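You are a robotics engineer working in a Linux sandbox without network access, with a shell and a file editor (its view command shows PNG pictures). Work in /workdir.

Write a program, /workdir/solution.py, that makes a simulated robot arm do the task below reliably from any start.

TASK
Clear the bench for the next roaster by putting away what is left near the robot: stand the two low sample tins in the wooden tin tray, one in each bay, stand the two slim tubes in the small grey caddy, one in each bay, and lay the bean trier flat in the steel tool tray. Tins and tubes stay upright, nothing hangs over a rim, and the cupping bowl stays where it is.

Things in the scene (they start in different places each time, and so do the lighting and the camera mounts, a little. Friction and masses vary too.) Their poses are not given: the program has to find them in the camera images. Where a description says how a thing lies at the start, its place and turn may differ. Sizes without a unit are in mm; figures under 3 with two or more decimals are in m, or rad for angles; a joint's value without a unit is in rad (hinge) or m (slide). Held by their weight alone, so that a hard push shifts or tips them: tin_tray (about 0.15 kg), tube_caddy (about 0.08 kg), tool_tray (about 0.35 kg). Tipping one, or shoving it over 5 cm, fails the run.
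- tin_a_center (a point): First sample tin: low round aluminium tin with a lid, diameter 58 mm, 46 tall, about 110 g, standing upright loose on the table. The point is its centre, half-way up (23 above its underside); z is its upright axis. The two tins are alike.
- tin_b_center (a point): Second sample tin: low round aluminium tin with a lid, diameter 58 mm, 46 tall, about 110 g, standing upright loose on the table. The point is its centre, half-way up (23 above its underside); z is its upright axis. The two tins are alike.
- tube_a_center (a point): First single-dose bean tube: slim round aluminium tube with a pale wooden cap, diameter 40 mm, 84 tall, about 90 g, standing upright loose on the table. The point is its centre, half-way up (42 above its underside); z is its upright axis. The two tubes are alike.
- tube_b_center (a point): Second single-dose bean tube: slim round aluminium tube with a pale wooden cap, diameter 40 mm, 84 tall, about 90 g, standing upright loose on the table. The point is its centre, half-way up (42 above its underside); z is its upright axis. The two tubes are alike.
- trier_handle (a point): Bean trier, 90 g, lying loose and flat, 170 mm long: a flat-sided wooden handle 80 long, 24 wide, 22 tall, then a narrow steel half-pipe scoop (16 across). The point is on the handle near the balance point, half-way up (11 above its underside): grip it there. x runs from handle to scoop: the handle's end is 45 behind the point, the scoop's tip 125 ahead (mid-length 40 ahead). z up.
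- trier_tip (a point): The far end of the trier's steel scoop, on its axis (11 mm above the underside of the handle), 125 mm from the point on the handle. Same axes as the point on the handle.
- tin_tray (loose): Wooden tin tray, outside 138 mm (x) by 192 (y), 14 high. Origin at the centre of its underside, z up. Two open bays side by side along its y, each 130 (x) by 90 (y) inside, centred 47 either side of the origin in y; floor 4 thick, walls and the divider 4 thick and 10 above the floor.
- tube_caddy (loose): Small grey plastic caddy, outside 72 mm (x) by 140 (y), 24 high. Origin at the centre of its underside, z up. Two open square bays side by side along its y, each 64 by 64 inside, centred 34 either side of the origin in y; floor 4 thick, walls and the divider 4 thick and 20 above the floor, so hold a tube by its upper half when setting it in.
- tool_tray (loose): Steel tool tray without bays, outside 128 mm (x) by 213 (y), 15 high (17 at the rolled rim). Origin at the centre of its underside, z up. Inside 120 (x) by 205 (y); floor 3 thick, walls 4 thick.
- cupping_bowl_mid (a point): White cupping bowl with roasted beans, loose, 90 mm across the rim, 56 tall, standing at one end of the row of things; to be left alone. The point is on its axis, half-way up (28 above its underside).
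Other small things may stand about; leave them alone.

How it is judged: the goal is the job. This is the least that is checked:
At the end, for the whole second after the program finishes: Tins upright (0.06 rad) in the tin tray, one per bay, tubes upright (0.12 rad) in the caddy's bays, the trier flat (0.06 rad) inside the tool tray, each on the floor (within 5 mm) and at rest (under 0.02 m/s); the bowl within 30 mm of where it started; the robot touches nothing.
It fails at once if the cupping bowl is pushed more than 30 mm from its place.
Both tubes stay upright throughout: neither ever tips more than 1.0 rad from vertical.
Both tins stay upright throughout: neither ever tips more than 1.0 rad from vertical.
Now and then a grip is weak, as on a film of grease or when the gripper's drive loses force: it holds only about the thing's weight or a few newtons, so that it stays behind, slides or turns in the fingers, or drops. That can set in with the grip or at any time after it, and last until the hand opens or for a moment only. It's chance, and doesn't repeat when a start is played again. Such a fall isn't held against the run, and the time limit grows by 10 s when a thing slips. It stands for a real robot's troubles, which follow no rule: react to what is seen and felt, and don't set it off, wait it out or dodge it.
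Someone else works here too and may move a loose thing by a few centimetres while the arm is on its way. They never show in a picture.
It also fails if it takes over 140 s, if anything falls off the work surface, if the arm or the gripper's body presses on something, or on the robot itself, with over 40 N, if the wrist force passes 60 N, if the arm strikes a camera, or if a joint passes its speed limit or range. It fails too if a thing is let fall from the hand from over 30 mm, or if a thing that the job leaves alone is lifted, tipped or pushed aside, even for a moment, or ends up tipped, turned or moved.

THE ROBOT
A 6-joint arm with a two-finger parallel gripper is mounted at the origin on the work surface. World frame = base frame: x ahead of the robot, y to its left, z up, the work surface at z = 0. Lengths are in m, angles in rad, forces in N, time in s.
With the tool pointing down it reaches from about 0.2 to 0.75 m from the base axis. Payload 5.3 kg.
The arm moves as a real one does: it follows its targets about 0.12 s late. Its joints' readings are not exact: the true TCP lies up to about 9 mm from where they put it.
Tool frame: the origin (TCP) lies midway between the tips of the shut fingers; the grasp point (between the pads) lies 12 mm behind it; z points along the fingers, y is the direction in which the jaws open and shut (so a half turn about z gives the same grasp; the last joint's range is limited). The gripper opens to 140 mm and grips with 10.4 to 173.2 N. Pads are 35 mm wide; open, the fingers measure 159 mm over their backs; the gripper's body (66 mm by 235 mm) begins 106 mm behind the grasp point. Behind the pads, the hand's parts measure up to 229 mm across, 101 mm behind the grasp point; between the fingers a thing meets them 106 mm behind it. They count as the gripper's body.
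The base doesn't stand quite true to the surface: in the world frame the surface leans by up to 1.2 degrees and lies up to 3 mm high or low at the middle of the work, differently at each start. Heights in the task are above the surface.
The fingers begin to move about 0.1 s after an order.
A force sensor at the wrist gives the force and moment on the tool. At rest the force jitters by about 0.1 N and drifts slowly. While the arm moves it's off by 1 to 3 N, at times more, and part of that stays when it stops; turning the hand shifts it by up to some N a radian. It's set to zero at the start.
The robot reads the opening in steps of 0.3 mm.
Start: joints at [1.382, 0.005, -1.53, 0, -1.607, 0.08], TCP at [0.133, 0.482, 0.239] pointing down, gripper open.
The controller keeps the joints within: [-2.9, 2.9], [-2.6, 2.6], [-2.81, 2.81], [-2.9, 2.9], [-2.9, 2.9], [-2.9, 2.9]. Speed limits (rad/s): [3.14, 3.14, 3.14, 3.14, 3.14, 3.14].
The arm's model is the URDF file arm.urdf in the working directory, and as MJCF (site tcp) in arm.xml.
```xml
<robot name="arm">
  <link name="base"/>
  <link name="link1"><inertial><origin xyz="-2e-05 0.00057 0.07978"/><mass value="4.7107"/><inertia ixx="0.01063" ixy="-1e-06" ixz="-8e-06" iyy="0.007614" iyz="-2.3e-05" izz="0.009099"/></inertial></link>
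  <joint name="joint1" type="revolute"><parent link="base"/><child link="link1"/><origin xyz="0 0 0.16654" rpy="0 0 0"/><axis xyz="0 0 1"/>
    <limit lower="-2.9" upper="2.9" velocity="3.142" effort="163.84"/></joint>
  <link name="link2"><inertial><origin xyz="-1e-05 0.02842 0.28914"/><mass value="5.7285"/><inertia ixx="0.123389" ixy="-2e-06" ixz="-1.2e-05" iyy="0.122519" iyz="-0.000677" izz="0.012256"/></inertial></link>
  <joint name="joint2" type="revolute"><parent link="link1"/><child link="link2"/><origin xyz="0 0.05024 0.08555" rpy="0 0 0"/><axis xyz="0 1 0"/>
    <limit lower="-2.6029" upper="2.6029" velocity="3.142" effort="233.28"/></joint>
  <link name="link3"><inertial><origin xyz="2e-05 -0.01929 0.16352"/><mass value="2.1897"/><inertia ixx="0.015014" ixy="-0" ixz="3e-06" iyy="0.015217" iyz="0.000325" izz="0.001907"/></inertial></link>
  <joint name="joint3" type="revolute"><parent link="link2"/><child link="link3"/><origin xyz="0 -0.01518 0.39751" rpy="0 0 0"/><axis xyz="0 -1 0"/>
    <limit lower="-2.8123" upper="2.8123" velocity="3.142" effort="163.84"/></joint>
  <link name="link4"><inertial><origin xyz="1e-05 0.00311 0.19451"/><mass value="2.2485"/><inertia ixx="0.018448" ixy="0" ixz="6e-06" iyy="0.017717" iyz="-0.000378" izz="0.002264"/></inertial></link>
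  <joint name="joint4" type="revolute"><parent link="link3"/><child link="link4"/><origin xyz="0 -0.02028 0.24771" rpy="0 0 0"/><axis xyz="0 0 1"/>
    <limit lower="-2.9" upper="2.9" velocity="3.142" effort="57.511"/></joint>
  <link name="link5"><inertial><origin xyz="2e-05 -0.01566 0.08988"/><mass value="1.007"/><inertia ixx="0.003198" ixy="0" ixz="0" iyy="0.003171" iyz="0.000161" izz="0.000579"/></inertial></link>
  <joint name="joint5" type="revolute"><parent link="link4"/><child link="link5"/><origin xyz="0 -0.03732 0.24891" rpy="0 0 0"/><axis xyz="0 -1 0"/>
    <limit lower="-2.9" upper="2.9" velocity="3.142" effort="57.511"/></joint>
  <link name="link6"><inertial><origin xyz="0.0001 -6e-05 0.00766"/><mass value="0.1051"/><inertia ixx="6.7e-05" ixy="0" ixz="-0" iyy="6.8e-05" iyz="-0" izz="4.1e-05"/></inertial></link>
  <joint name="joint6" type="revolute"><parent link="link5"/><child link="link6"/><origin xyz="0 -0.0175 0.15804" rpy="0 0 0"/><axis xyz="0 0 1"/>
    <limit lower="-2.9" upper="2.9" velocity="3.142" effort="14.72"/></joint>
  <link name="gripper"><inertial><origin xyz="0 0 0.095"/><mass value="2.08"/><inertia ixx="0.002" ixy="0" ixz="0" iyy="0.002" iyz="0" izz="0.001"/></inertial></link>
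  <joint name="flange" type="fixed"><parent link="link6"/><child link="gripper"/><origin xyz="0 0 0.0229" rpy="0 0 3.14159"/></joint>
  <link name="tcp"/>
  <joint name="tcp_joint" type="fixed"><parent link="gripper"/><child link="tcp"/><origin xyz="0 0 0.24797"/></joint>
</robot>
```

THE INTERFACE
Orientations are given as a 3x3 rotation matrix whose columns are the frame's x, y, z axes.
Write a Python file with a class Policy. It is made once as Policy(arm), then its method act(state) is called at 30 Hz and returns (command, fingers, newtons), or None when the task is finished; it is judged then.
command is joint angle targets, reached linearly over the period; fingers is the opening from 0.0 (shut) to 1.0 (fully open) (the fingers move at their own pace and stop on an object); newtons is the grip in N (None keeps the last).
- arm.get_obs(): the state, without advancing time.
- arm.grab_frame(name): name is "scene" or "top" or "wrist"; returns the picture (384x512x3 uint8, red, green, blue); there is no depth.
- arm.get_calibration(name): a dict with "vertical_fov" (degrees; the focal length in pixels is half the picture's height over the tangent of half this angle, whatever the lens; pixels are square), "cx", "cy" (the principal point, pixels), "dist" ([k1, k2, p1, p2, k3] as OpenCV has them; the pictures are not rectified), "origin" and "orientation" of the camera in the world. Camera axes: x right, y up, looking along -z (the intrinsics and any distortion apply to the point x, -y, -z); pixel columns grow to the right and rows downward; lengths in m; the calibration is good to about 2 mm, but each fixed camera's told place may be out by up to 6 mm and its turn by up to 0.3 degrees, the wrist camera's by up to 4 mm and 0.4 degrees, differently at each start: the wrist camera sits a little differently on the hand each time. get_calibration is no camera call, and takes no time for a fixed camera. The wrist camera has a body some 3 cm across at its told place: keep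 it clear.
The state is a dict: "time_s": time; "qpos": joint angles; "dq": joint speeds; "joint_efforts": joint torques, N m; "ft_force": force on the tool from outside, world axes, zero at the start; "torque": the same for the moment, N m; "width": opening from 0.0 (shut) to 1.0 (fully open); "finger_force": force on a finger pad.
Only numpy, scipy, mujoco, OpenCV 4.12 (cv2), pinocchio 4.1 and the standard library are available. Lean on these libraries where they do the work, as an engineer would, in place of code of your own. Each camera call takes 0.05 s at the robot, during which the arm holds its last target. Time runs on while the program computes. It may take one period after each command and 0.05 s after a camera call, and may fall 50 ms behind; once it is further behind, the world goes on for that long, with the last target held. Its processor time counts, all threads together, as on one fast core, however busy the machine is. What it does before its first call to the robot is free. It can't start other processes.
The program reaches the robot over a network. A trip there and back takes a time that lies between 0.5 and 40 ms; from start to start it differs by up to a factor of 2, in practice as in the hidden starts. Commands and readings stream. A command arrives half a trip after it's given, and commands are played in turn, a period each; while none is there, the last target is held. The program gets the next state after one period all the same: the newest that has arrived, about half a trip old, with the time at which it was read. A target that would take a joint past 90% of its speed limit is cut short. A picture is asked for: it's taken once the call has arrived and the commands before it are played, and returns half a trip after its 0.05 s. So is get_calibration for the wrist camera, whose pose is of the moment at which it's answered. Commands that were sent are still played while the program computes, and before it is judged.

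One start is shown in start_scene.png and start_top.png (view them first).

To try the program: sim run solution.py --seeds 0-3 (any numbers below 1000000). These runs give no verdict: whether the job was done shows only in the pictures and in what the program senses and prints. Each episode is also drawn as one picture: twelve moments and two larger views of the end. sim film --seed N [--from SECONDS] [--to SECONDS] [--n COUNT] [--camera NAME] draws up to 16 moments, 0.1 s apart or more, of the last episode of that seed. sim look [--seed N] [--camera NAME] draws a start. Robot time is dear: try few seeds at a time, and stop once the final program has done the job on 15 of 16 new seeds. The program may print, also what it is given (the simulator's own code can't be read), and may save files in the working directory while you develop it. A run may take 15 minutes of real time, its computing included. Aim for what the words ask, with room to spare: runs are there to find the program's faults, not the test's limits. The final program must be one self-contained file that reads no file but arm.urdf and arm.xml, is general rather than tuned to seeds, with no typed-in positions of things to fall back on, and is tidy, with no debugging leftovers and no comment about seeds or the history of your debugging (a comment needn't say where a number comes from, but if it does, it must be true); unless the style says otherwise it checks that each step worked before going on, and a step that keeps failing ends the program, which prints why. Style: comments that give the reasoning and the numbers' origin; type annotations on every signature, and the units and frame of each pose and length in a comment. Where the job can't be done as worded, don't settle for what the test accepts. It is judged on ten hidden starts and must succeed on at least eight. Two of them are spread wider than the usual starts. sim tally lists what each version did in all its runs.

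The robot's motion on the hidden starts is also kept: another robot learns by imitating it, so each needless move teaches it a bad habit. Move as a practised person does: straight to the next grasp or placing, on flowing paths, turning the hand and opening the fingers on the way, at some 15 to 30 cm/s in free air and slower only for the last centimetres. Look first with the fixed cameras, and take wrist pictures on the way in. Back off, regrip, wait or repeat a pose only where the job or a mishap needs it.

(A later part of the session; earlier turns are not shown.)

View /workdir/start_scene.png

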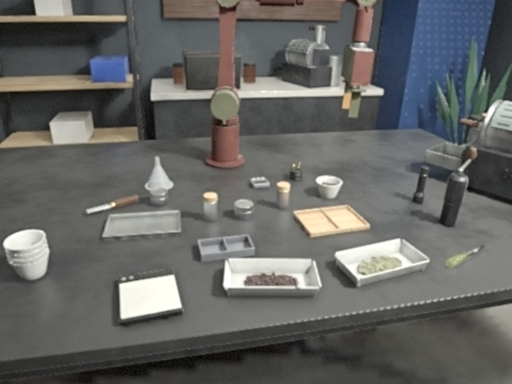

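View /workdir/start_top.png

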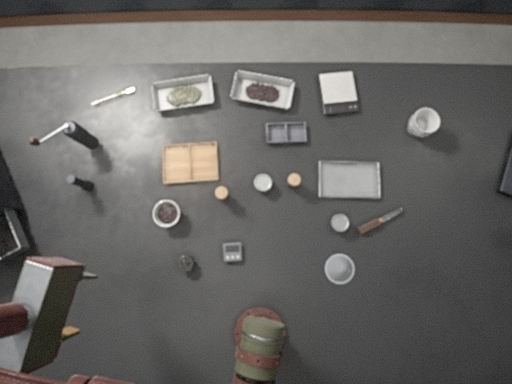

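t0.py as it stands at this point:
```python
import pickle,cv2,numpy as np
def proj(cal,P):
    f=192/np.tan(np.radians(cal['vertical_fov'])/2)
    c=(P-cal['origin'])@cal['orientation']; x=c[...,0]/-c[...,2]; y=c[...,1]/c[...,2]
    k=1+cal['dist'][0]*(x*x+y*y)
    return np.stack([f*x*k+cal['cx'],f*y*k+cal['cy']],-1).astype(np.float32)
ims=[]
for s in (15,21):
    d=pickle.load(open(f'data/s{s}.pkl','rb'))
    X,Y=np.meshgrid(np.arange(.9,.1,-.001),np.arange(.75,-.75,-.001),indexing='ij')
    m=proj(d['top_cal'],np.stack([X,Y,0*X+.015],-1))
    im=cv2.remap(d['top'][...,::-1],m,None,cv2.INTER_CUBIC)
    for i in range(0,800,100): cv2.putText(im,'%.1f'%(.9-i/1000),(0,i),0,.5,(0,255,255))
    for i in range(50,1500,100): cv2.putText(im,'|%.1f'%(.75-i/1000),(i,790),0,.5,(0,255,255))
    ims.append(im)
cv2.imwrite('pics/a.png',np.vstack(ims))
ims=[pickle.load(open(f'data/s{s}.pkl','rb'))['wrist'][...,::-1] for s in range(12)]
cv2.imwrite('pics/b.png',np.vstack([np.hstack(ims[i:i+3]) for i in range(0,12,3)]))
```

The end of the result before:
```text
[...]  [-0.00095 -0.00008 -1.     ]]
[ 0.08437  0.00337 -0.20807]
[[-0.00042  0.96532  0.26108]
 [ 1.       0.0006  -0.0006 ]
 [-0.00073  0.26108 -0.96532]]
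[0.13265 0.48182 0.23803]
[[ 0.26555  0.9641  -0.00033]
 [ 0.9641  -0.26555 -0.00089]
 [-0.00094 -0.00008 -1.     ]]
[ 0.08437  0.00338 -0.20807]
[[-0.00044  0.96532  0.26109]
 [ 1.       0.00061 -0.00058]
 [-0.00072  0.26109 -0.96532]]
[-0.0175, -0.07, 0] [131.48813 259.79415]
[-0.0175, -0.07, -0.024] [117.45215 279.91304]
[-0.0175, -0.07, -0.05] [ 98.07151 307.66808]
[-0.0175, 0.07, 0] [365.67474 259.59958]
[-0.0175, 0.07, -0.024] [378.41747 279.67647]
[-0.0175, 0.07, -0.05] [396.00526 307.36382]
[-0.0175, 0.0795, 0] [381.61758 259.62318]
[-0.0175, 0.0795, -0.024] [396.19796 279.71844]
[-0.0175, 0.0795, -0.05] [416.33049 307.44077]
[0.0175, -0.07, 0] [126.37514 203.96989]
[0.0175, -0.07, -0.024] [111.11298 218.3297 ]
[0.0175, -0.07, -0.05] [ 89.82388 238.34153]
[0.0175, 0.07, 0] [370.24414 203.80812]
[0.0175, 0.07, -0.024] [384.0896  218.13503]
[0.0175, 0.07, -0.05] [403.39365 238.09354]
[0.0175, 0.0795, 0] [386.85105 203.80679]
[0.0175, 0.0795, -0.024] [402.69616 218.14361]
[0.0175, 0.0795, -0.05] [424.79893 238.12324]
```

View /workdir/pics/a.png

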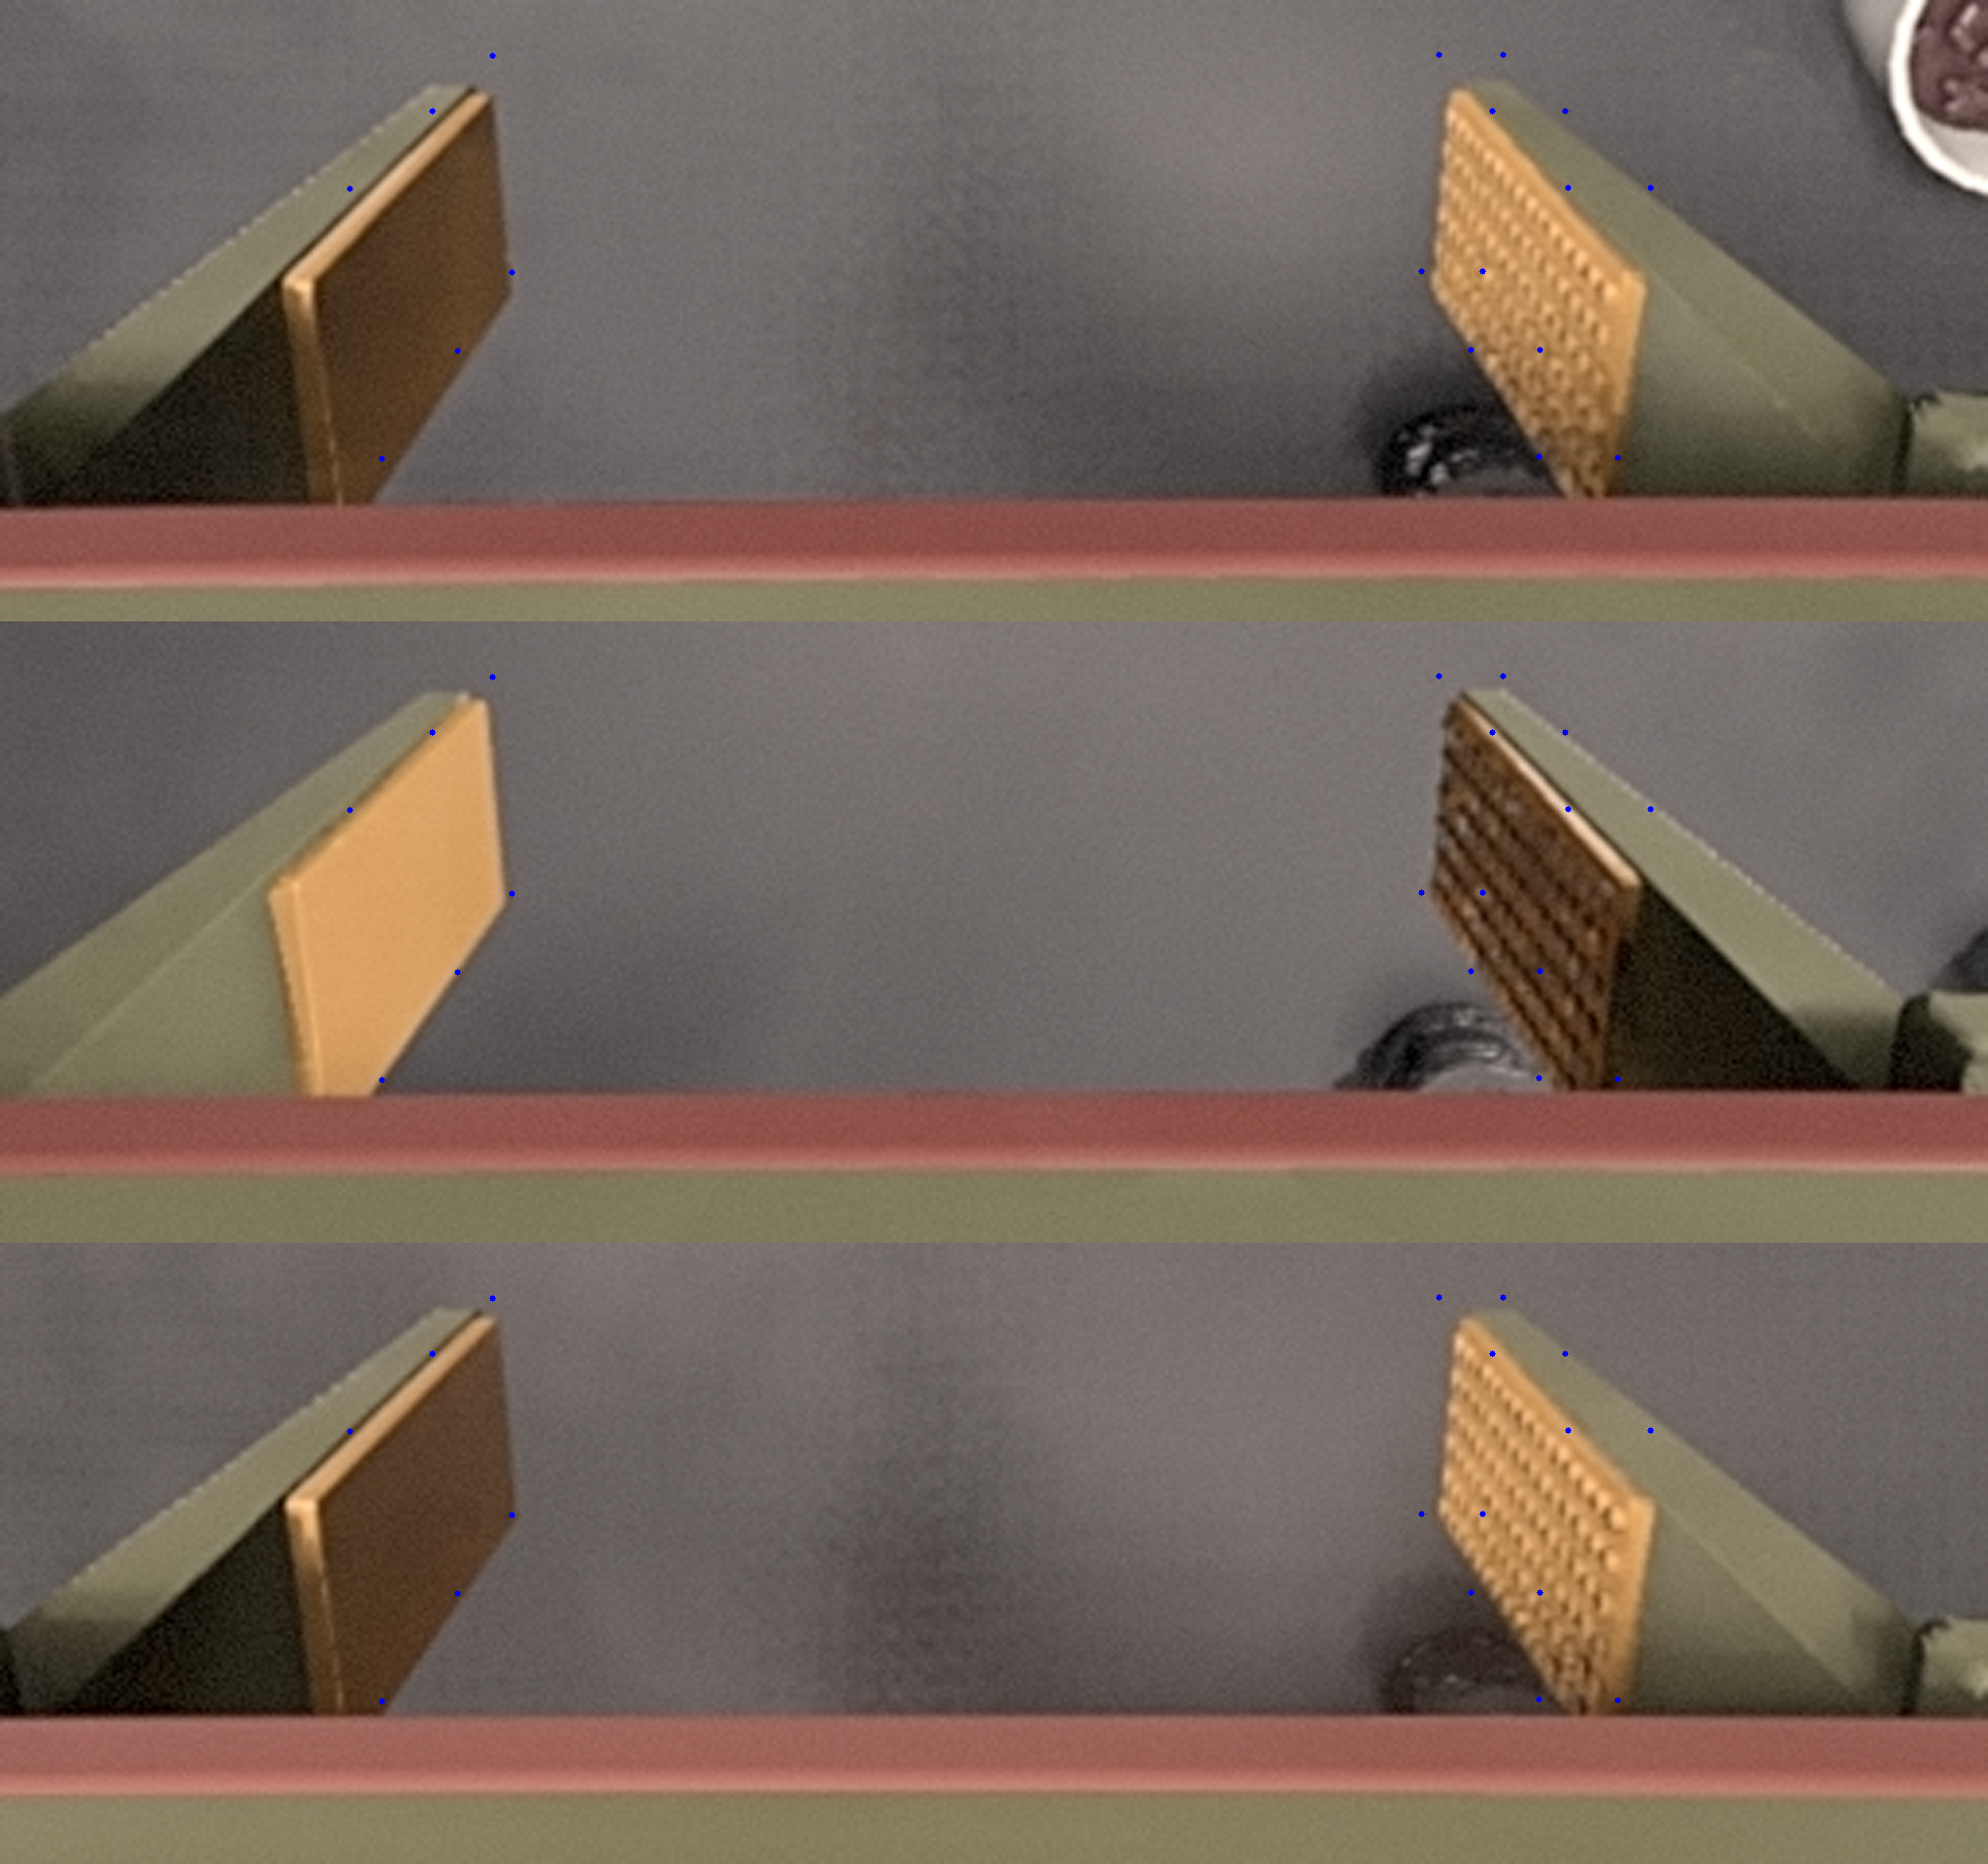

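```bash
cd /workdir; cat > vis.py <<'E'
from __future__ import annotations
import math
from dataclasses import dataclass, field, replace
import cv2, numpy as np
cv2.setNumThreads(1)
Array=np.ndarray
def turn(yaw):
    c,s=math.cos(yaw),math.sin(yaw); return np.array([[c,-s,0],[s,c,0],[0,0,1.]])
@dataclass
class Camera:
    focal: float; centre: Array; k1: float; origin: Array; axes: Array
    @staticmethod
    def told(c): return Camera(192/math.tan(math.radians(c['vertical_fov'])/2),np.array([c['cx'],c['cy']]),c['dist'][0],np.array(c['origin']),np.array(c['orientation']))
    def project(s,P):
        c=(P-s.origin)@s.axes
        u=c[...,:2]/c[...,2:]*(-1,1)
        return s.focal*u*(1+s.k1*(u*u).sum(-1,keepdims=True))+s.centre
def ring(r,z,n=48):
    a=np.arange(n)*2*np.pi/n
    return np.c_[r*np.cos(a),r*np.sin(a),np.full(n,z),-np.sin(a),np.cos(a),np.zeros(n)]
def line(a,b,step=.004):
    a,b=np.array(a,float),np.array(b,float); L=np.linalg.norm(b-a); n=max(2,round(L/step))
    return np.c_[a+np.outer((np.arange(n)+.5)/n,b-a),np.tile((b-a)/L,(n,1))]
def box(hx,hy,z,cx=0,cy=0):
    c=[(cx+hx,cy-hy,z),(cx+hx,cy+hy,z),(cx-hx,cy+hy,z),(cx-hx,cy-hy,z)]
    return np.vstack([line(c[i-1],c[i]) for i in range(4)])
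def patch(hx,hy,cx=0):
    return np.stack(np.meshgrid(np.linspace(cx-hx,cx+hx,9),np.linspace(-hy,hy,9)),-1).reshape(-1,2)
@dataclass
class Shape:
    name:str; top:float; edges:Array; face:Array; wooden:bool; period:float
SH=dict(
 tin=Shape('tin',.046,ring(.029,.046),patch(.017,.017),False,0),
 tube=Shape('tube',.084,ring(.020,.084),patch(.011,.011),True,0),
 bowl=Shape('bowl',.056,np.vstack([ring(.045,.056)]),patch(.015,.015),True,0),
 trier=Shape('trier',.022,np.vstack([box(.04,.012,.022,-.005),line((.05,.008,.011),(.125,.008,.011)),line((.05,-.008,.011),(.125,-.008,.011))]),patch(.036,.007,-.005),True,2*np.pi),
 tin_tray=Shape('tin_tray',.014,box(.069,.096,.014),patch(.06,.087),True,np.pi),
 caddy=Shape('caddy',.024,np.vstack([box(.036,.07,.024),box(.032,.032,.024,0,.034),box(.032,.032,.024,0,-.034)]),patch(.03,.06),False,np.pi),
 tool_tray=Shape('tool_tray',.016,np.vstack([box(.064,.1065,.016),box(.060,.1025,.016)]),patch(.055,.095),False,np.pi))
def features(img):
    f=cv2.GaussianBlur(img.astype(np.float32),(0,0),.7)+10
    l=np.log(f)
    return np.dstack([l.mean(2),l[...,0]-l[...,2]])
def plan(F,cam,lo,hi,z,cell):
    X,Y=np.meshgrid(np.arange(lo[0],hi[0],cell),np.arange(lo[1],hi[1],cell))
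    m=cam.project(np.dstack([X,Y,np.full_like(X,z)])).astype(np.float32)
    r=cv2.remap(F,m,None,cv2.INTER_LINEAR,borderMode=cv2.BORDER_REPLICATE)
    gx=cv2.Sobel(r,-1,1,0,scale=1/8); gy=cv2.Sobel(r,-1,0,1,scale=1/8)
    xx,yy,xy=(gx*gx).sum(2),(gy*gy).sum(2),(gx*gy).sum(2)
    n=xx+yy+.03**2
    w=np.clip((r[...,1]-np.median(r[...,1])-.05)/.15,0,1)
    return np.dstack([(yy-xx)/n,-2*xy/n,w]),r
def template(sh,yaw,cell):
    R=turn(yaw)[:2,:2]; p=sh.edges[:,:2]@R.T/cell; t=sh.edges[:,3:5]@R.T
    h=int(np.hypot(*p.T).max())+2
    T=np.zeros((2*h+1,2*h+1,3),np.float32)
    i=np.rint(p).astype(int)+h
    np.add.at(T[...,0],(i[:,1],i[:,0]),(t[:,0]**2-t[:,1]**2)/len(p)); np.add.at(T[...,1],(i[:,1],i[:,0]),2*t[:,0]*t[:,1]/len(p))
    i=np.rint(sh.face@R.T/cell).astype(int)+h
    np.add.at(T[...,2],(i[:,1],i[:,0]),(.5 if sh.wooden else -.5)/len(i))
    return T,h
def search(F,cam,sh,lo,hi,cell,k):
    M,r=plan(F,cam,lo,hi,sh.top,cell)
    best=None
    for yaw in np.arange(0,max(sh.period,.01),np.radians(4)):
        T,h=template(sh,yaw,cell); s=cv2.matchTemplate(M,T,cv2.TM_CCORR)-(.5 if sh.wooden else 0)
        if best is None: best=s;arg=np.zeros_like(s)
        else: arg[s>best]=yaw; best=np.maximum(best,s)
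    Y,X=np.indices(best.shape); X=lo[0]+(X+h)*cell; Y=lo[1]+(Y+h)*cell
    best[(np.hypot(X,Y)>.78)|(np.hypot(X,Y)<.2)]=-1
    out=[]
    for _ in range(k):
        i=np.unravel_index(best.argmax(),best.shape); out.append((best[i],X[i],Y[i],arg[i])); best[np.hypot(X-X[i],Y-Y[i])<.04]=-1
    return out
if __name__=='__main__':
    import pickle,time
    ims=[]
    for s in range(24):
        d=pickle.load(open(f'data/s{s}.pkl','rb')); cam=Camera.told(d['top_cal']); t=time.process_time(); F=features(d['top']); o=''
        im=cv2.resize(d['top'][...,::-1],None,fx=1.6,fy=1.6)
        for n,sh in SH.items():
            k=2 if n in('tin','tube') else 1
            r=search(F,cam,sh,(0.05,-.7),(.9,.7),.003,k+1); o+=' %s '%n+' '.join('%.2f'%x[0] for x in r)
            for x in r[:k]:
                for p in cam.project(sh.edges[:,:3]@turn(x[3]).T+(x[1],x[2],0)): im[int(p[1]*1.6+.8),int(p[0]*1.6+.8)]=(0,255,0)
        print(s,o,'%.2f'%(time.process_time()-t)); ims.append(im[110:440,170:680])
    cv2.imwrite('pics/a.png',np.vstack([np.hstack(ims[i:i+4]) for i in range(0,24,4)]))
E
python vis.py
```

View /workdir/pics/a.png

```text
0  tin 0.97 0.96 0.70 tube 0.96 0.96 0.34 bowl 0.68 0.41 trier 0.73 0.54 tin_tray 0.88 0.30 caddy 0.60 0.43 tool_tray 0.78 0.37 6.28
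1  tin 0.96 0.94 0.65 tube 0.95 0.95 0.36 bowl 0.75 0.45 trier 0.62 0.53 tin_tray 0.84 0.27 caddy 0.55 0.41 tool_tray 0.73 0.33 5.93
2  tin 0.96 0.93 0.70 tube 0.96 0.95 0.48 bowl 0.82 0.48 trier 0.59 0.54 tin_tray 0.81 0.25 caddy 0.63 0.43 tool_tray 0.74 0.45 5.47
3  tin 0.96 0.96 0.76 tube 0.95 0.95 0.54 bowl 0.80 0.40 trier 0.55 0.53 tin_tray 0.92 0.29 caddy 0.79 0.43 tool_tray 0.74 0.38 5.69
4  tin 0.95 0.95 0.64 tube 0.96 0.95 0.47 bowl 0.81 0.41 trier 0.71 0.49 tin_tray 0.81 0.28 caddy 0.54 0.45 tool_tray 0.61 0.39 5.70
5  tin 0.95 0.95 0.70 tube 0.95 0.95 0.46 bowl 0.84 0.43 trier 0.65 0.53 tin_tray 0.88 0.31 caddy 0.59 0.44 tool_tray 0.68 0.39 4.81
6  tin 0.95 0.95 0.65 tube 0.94 0.94 0.37 bowl 0.81 0.32 trier 0.66 0.48 tin_tray 0.85 0.32 caddy 0.61 0.42 tool_tray 0.62 0.37 5.68
7  tin 0.96 0.95 0.71 tube 0.97 0.96 0.47 bowl 0.81 0.37 trier 0.69 0.58 tin_tray 0.82 0.23 caddy 0.71 0.42 tool_tray 0.75 0.37 5.69
8  tin 0.96 0.95 0.66 tube 0.95 0.95 0.37 bowl 0.74 0.36 trier 0.74 0.51 tin_tray 0.89 0.28 caddy 0.61 0.44 tool_tray 0.78 0.40 5.08
9  tin 0.96 0.94 0.68 tube 0.96 0.95 0.44 bowl 0.80 0.46 trier 0.64 0.51 tin_tray 0.89 0.30 caddy 0.62 0.41 tool_tray 0.74 0.44 4.69
10  tin 0.97 0.96 0.67 tube 0.95 0.95 0.39 bowl 0.70 0.40 trier 0.53 0.50 tin_tray 0.87 0.34 caddy 0.61 0.39 tool_tray 0.87 0.41 4.88
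11  tin 0.96 0.96 0.66 tube 0.95 0.89 0.45 bowl 0.85 0.37 trier 0.70 0.52 tin_tray 0.87 0.33 caddy 0.68 0.44 tool_tray 0.66 0.38 5.37
12  tin 0.96 0.95 0.65 tube 0.93 0.92 0.47 bowl 0.82 0.40 trier 0.57 0.53 tin_tray 0.88 0.26 caddy 0.71 0.43 tool_tray 0.74 0.39 5.22
13  tin 0.97 0.96 0.67 tube 0.96 0.95 0.37 bowl 0.42 0.41 trier 0.74 0.53 tin_tray 0.88 0.34 caddy 0.61 0.41 tool_tray 0.77 0.38 5.79
14  tin 0.96 0.96 0.66 tube 0.94 0.81 0.36 bowl 0.71 0.40 trier 0.61 0.53 tin_tray 0.74 0.20 caddy 0.58 0.40 tool_tray 0.82 0.43 6.03
15  tin 0.96 0.91 0.70 tube 0.95 0.91 0.35 bowl 0.74 0.39 trier 0.55 0.51 tin_tray 0.82 0.29 caddy 0.73 0.44 tool_tray 0.73 0.48 5.68
16  tin 0.94 0.94 0.64 tube 0.96 0.93 0.48 bowl 0.87 0.38 trier 0.52 0.51 tin_tray 0.84 0.32 caddy 0.59 0.45 tool_tray 0.66 0.34 5.82
17  tin 0.96 0.95 0.64 tube 0.96 0.94 0.32 bowl 0.77 0.40 trier 0.51 0.50 tin_tray 0.83 0.28 caddy 0.64 0.43 tool_tray 0.69 0.34 4.59
18  tin 0.95 0.92 0.67 tube 0.96 0.95 0.43 bowl 0.82 0.41 trier 0.72 0.50 tin_tray 0.78 0.27 caddy 0.53 0.44 tool_tray 0.69 0.33 4.57
19  tin 0.96 0.96 0.66 tube 0.96 0.95 0.36 bowl 0.73 0.41 trier 0.53 0.51 tin_tray 0.88 0.35 caddy 0.57 0.38 tool_tray 0.87 0.53 4.67
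20  tin 0.96 0.96 0.64 tube 0.96 0.94 0.47 bowl 0.79 0.38 trier 0.53 0.51 tin_tray 0.92 0.29 caddy 0.62 0.46 tool_tray 0.65 0.36 4.51
21  tin 0.95 0.94 0.70 tube 0.95 0.87 0.35 bowl 0.60 0.36 trier 0.63 0.50 tin_tray 0.70 0.36 caddy 0.56 0.43 tool_tray 0.75 0.35 4.47
22  tin 0.96 0.95 0.68 tube 0.97 0.96 0.50 bowl 0.81 0.37 trier 0.64 0.55 tin_tray 0.81 0.31 caddy 0.68 0.41 tool_tray 0.74 0.48 4.93
23  tin 0.96 0.96 0.66 tube 0.96 0.96 0.32 bowl 0.74 0.42 trier 0.63 0.56 tin_tray 0.85 0.26 caddy 0.58 0.43 tool_tray 0.80 0.50 6.03
```

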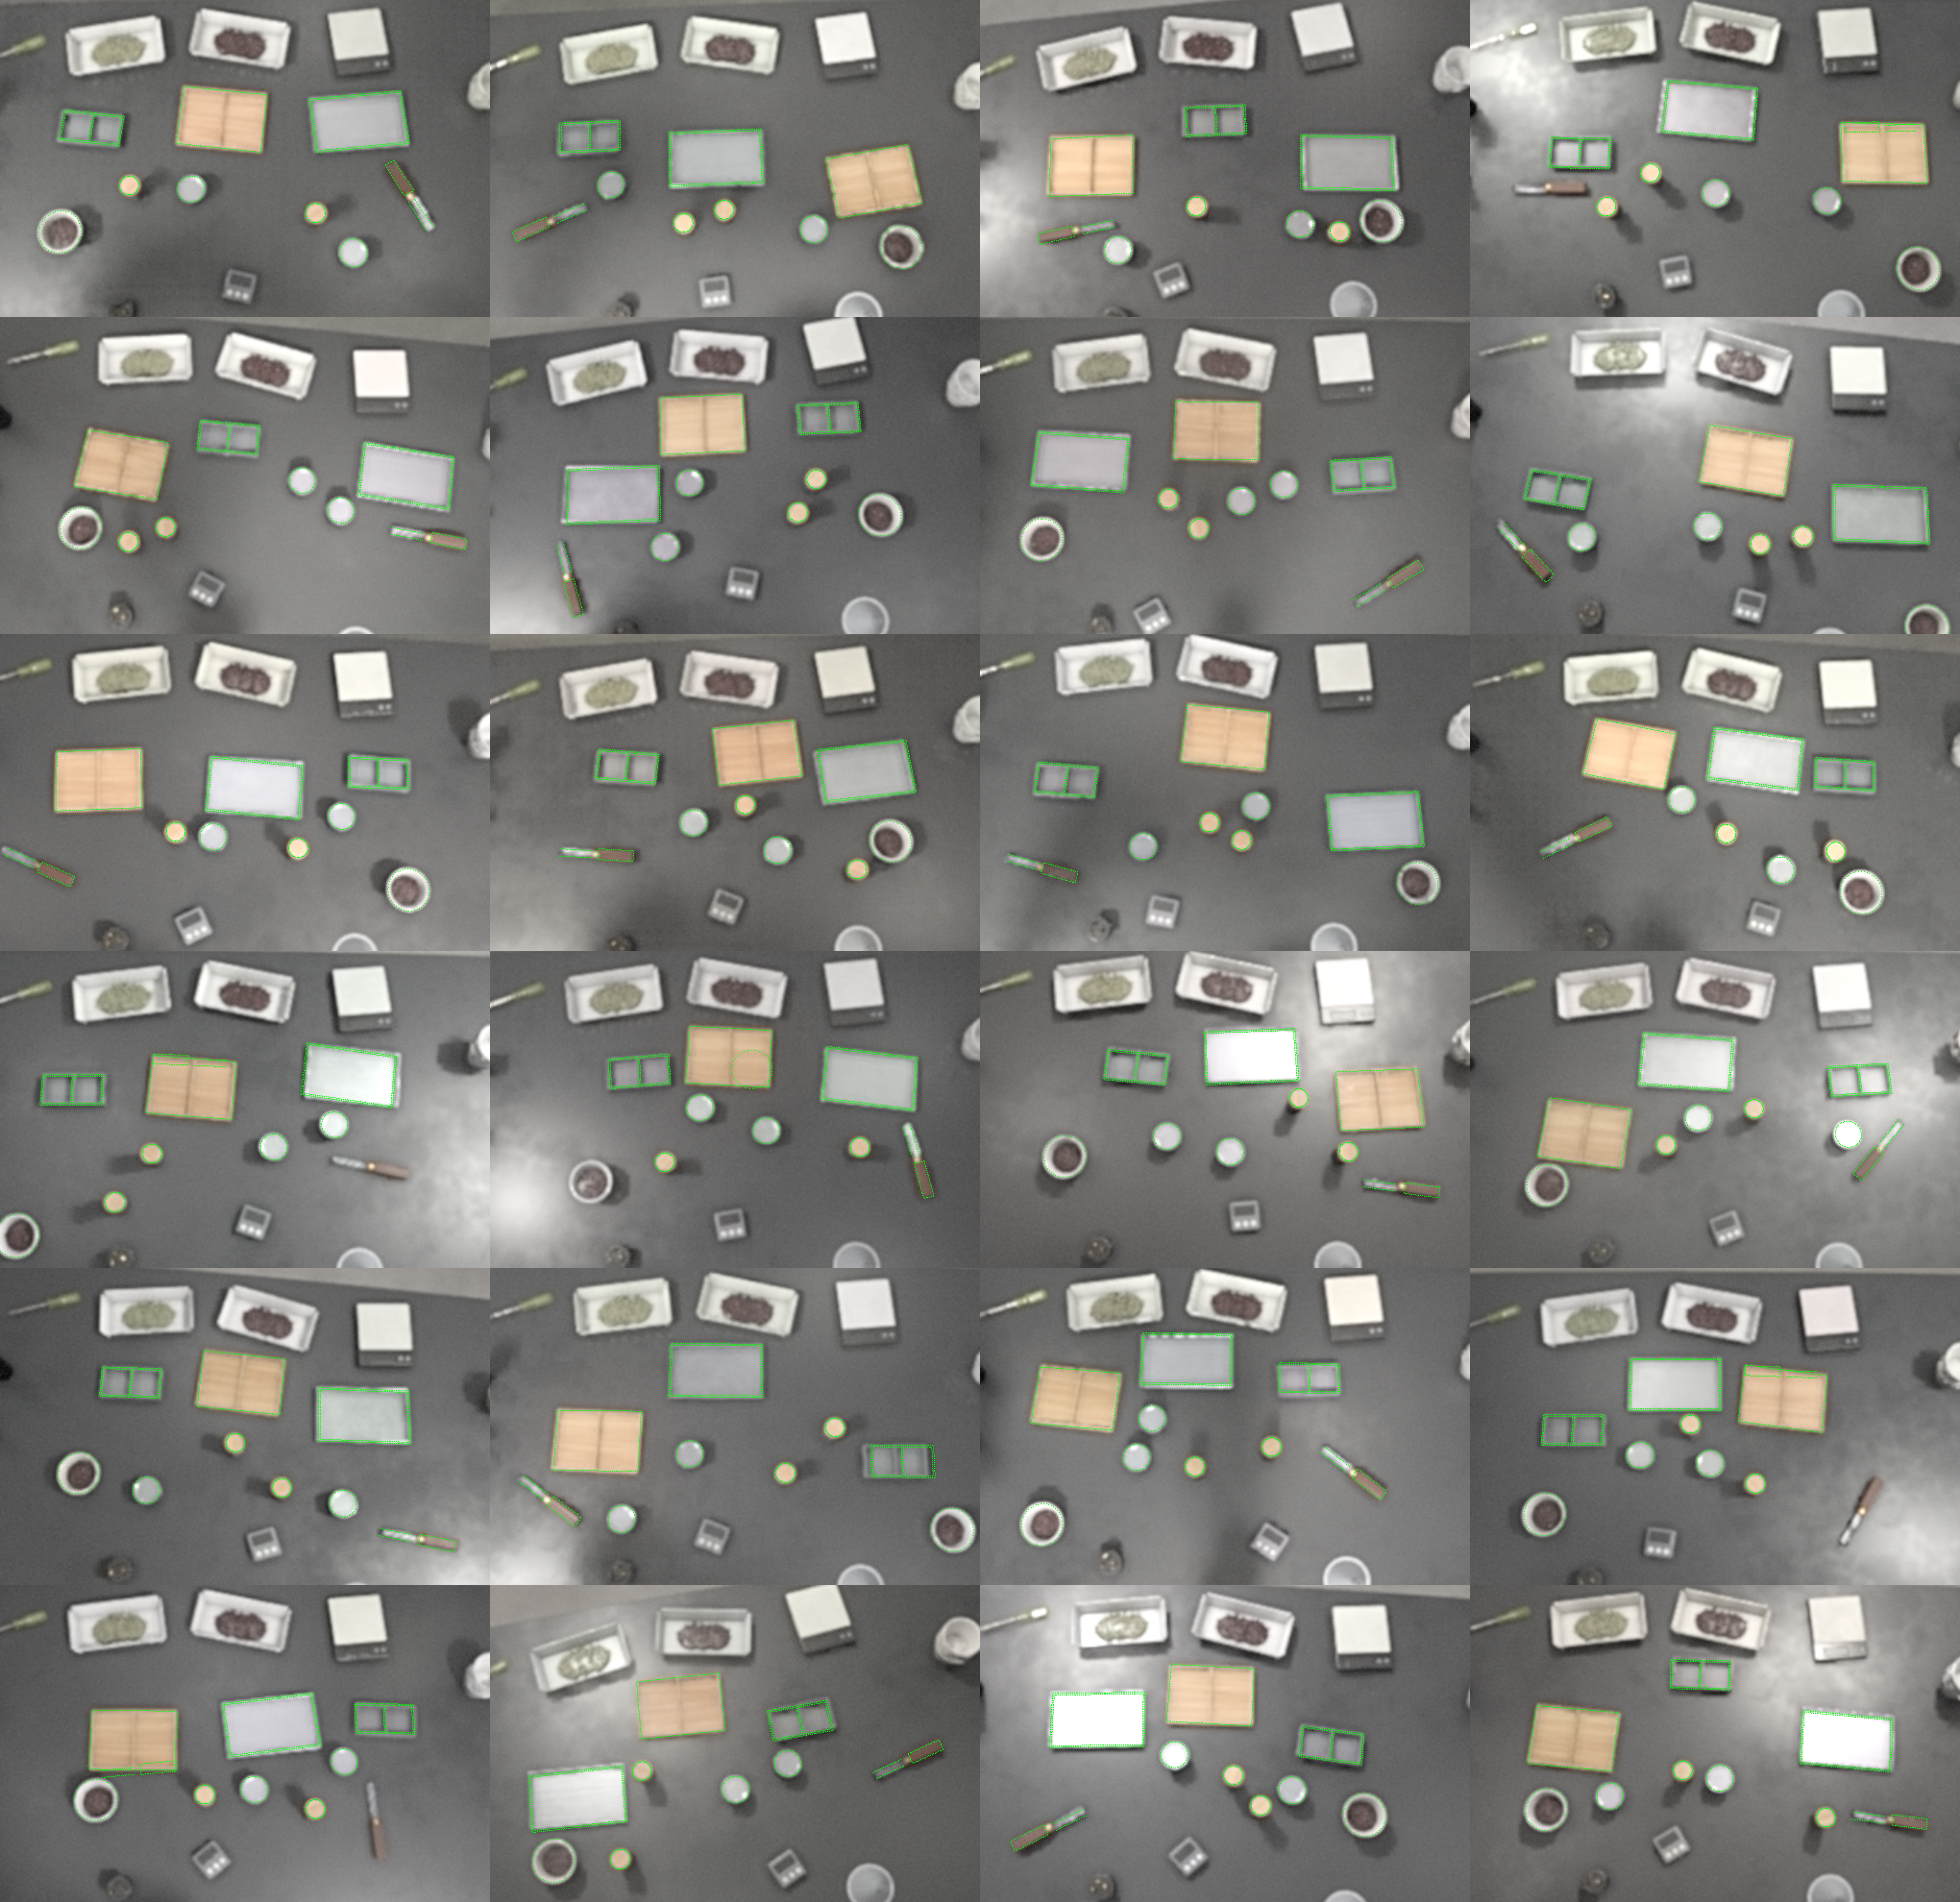

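```bash
cd /workdir; cat > probe2.py <<'E'
import numpy as np, cv2, pickle, os, time, mujoco, math
exec(open('/workdir/vis.py').read().split("if __name__")[0].replace("from __future__ import annotations","").replace("@dataclass\nclass Camera","@dataclass\nclass Camera"))
m=mujoco.MjModel.from_xml_path('/workdir/arm.xml'); D=mujoco.MjData(m)
def fk(q):
    D.qpos[:]=q; mujoco.mj_kinematics(m,D); mujoco.mj_comPos(m,D); return D.site_xpos[0].copy(),D.site_xmat[0].reshape(3,3).copy()
def ik(x,q):
    Rt=turn(x[3])@np.diag([1,-1,-1.]); J=np.zeros((6,6)); q=q.copy()
    for _ in range(4):
        p,R=fk(q); mujoco.mj_jacSite(m,D,J[:3],J[3:],0)
        q+=np.linalg.solve(J,np.r_[x[:3]-p,cv2.Rodrigues(Rt@R.T)[0].ravel()])
    return q
class Policy:
    def __init__(s, arm):
        s.arm=arm; s.g=None; s.log=[]; s.pics=[]; s.w=1.
    def act(s, st):
        s.st=st
        if s.g is None: s.g=s.run()
        r=next(s.g,None)
        if r is None:
            pickle.dump(dict(log=s.log,pics=s.pics,found=s.found,top=s.top),open('/workdir/data/q%d.pkl'%int(s.top[1]['origin'][0]*1e6),'wb')); return None
        s.q=ik(r,s.q); s.x=r; s.log.append((st,s.q,r)); return s.q,s.w,20.
    def pic(s,tag,cal=True):
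        im=s.arm.grab_frame('wrist'); o=s.arm.get_obs()
        s.pics.append(dict(tag=tag,im=im,before=s.st,after=o,cal=s.arm.get_calibration('wrist') if cal else None,i=len(s.log)))
    def move(s,x,v=.3,pics=()):
        a=s.x.copy(); x=np.array(x,float); n=int(30*max(.4,1.6*np.linalg.norm((x-a)*(1,1,1,.15))/v))
        for i in range(1,n+1):
            u=i/n; yield a+(x-a)*u*u*(3-2*u)
            if any(int(p*n)==i for p in pics): s.pic('moving',False)
    def hold(s,n=10):
        for i in range(n): yield s.x
    def run(s):
        s.q=s.st['qpos'].copy(); p,R=fk(s.q); s.x=np.r_[p,math.atan2(R[1,0],R[0,0])]
        s.pic('start')
        s.top=(s.arm.grab_frame('top'),s.arm.get_calibration('top')); F=features(s.top[0]); cam=Camera.told(s.top[1])
        s.found=f={n:search(F,cam,sh,(.15,-.65),(.85,.65),.004 if sh.period else .003,2) for n,sh in SH.items() if n!='bowl'}
        for n in ('tin','tube','trier','caddy','tin_tray','tool_tray'):
            _,x,y,a=f[n][0]; b=math.atan2(y,x); s.w=.6
            yield from s.move((x,y,.16,b)); yield from s.hold(); s.pic(n)
            if n in('tin','tube','trier'):
                yield from s.move((x,y,.10,b)); yield from s.hold(); s.pic(n)
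            if n=='tube':
                for d in (1.57,-1.57):
                    yield from s.move((x,y,.11,b+d)); yield from s.hold(); s.pic(n)
                yield from s.move((x,y-.15,.16,b)); yield from s.move((x,y+.15,.16,b),.25,(.35,.65))
                yield from s.move((x,y-.15,.16,b),.25,(.5,)); yield from s.move((x,y,.16,b)); yield from s.hold(); s.pic(n)
            if n in('tin','tube'):
                yield from s.move((x,y,.11,b)); s.w=0.; yield from s.hold(25); s.pic('shut')
                yield from s.move((x,y,SH[n].top+.016,b)); yield from s.hold(); f0=s.st['ft_force'][2]
                while s.st['ft_force'][2]-f0<3 and s.x[2]>SH[n].top-.015: yield s.x-(0,0,.01/30,0)
                yield from s.hold(); print(n,'touch',fk(s.st['qpos'])[0],s.st['ft_force'])
            yield from s.move((x,y,.16,b))
E
sed -i 's/^class Policy/import sys,types\nclass Policy/' probe2.py
python - <<'E'
v=open('/workdir/vis.py').read().split("if __name__")[0].replace("from __future__ import annotations","")
p=open('/workdir/probe2.py').read().split('\n'); p[1]=v
open('/workdir/probe2.py','w').write('\n'.join(p))
E
time sim run probe2.py --seeds 0,7,15,21; ls data/q* pics
```

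```text
seed 0: ran (44.64 s, 0.78 s of it while the program computed)
  peaks (forces smoothed over 0.04 s; joint_speed as a share of its limit): {'wrist_N': 10.26, 'joint_speed': 0.6}
  printed:
    tin touch [ 0.34850215 -0.2455027   0.05070869] [ 1.3801111  -6.07448604  9.95123183]
    tube touch [0.49877862 0.22049822 0.09460304] [ 2.04753906 -1.86803868 10.2646188 ]
seed 7: ran (39.99 s, 0.7 s of it while the program computed)
  peaks (forces smoothed over 0.04 s; joint_speed as a share of its limit): {'wrist_N': 11.71, 'joint_speed': 0.6}
  printed:
    tin touch [0.39061421 0.28034353 0.05625649] [-2.30478468 -1.36661019 11.7231019 ]
    tube touch [ 0.43570551 -0.18511122  0.08714054] [-2.08531489 -0.73901145 11.4501649 ]
seed 15: ran (40.29 s, 0.76 s of it while the program computed)
  peaks (forces smoothed over 0.04 s; joint_speed as a share of its limit): {'wrist_N': 10.89, 'joint_speed': 0.6}
  printed:
    tin touch [0.52273477 0.04283976 0.04963059] [-1.30483366 -1.85928609 11.00248103]
    tube touch [0.45668553 0.10669028 0.08817099] [-1.01271643 -0.56149509 11.01139162]
seed 21: ran (42.26 s, 0.77 s of it while the program computed)
  peaks (forces smoothed over 0.04 s; joint_speed as a share of its limit): {'wrist_N': 9.43, 'joint_speed': 0.6}
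  printed:
    tin touch [ 0.50769677 -0.14338391  0.05395269] [-1.15824792 -0.46859488  8.06688655]
    tube touch [0.36662448 0.24138746 0.09054289] [-1.16341018 -1.58042798  9.23333758]
seed 0 drawn, picture: /workdir/pics/film_30_0.png
seed 7 drawn, picture: /workdir/pics/film_30_7.png
seed 15 drawn, picture: /workdir/pics/film_30_15.png
seed 21 drawn, picture: /workdir/pics/film_30_21.png
4 run
data/q228422.pkl
data/q244392.pkl
data/q259179.pkl
data/q294279.pkl

pics:
a.png
b.png
film_30_0.png
film_30_15.png
film_30_21.png
film_30_7.png
look_1.png
look_2.png
scene0.png
scene1.png
top0.png
top1.png

real	1m46.011s
user	0m0.063s
sys	0m0.030s
```

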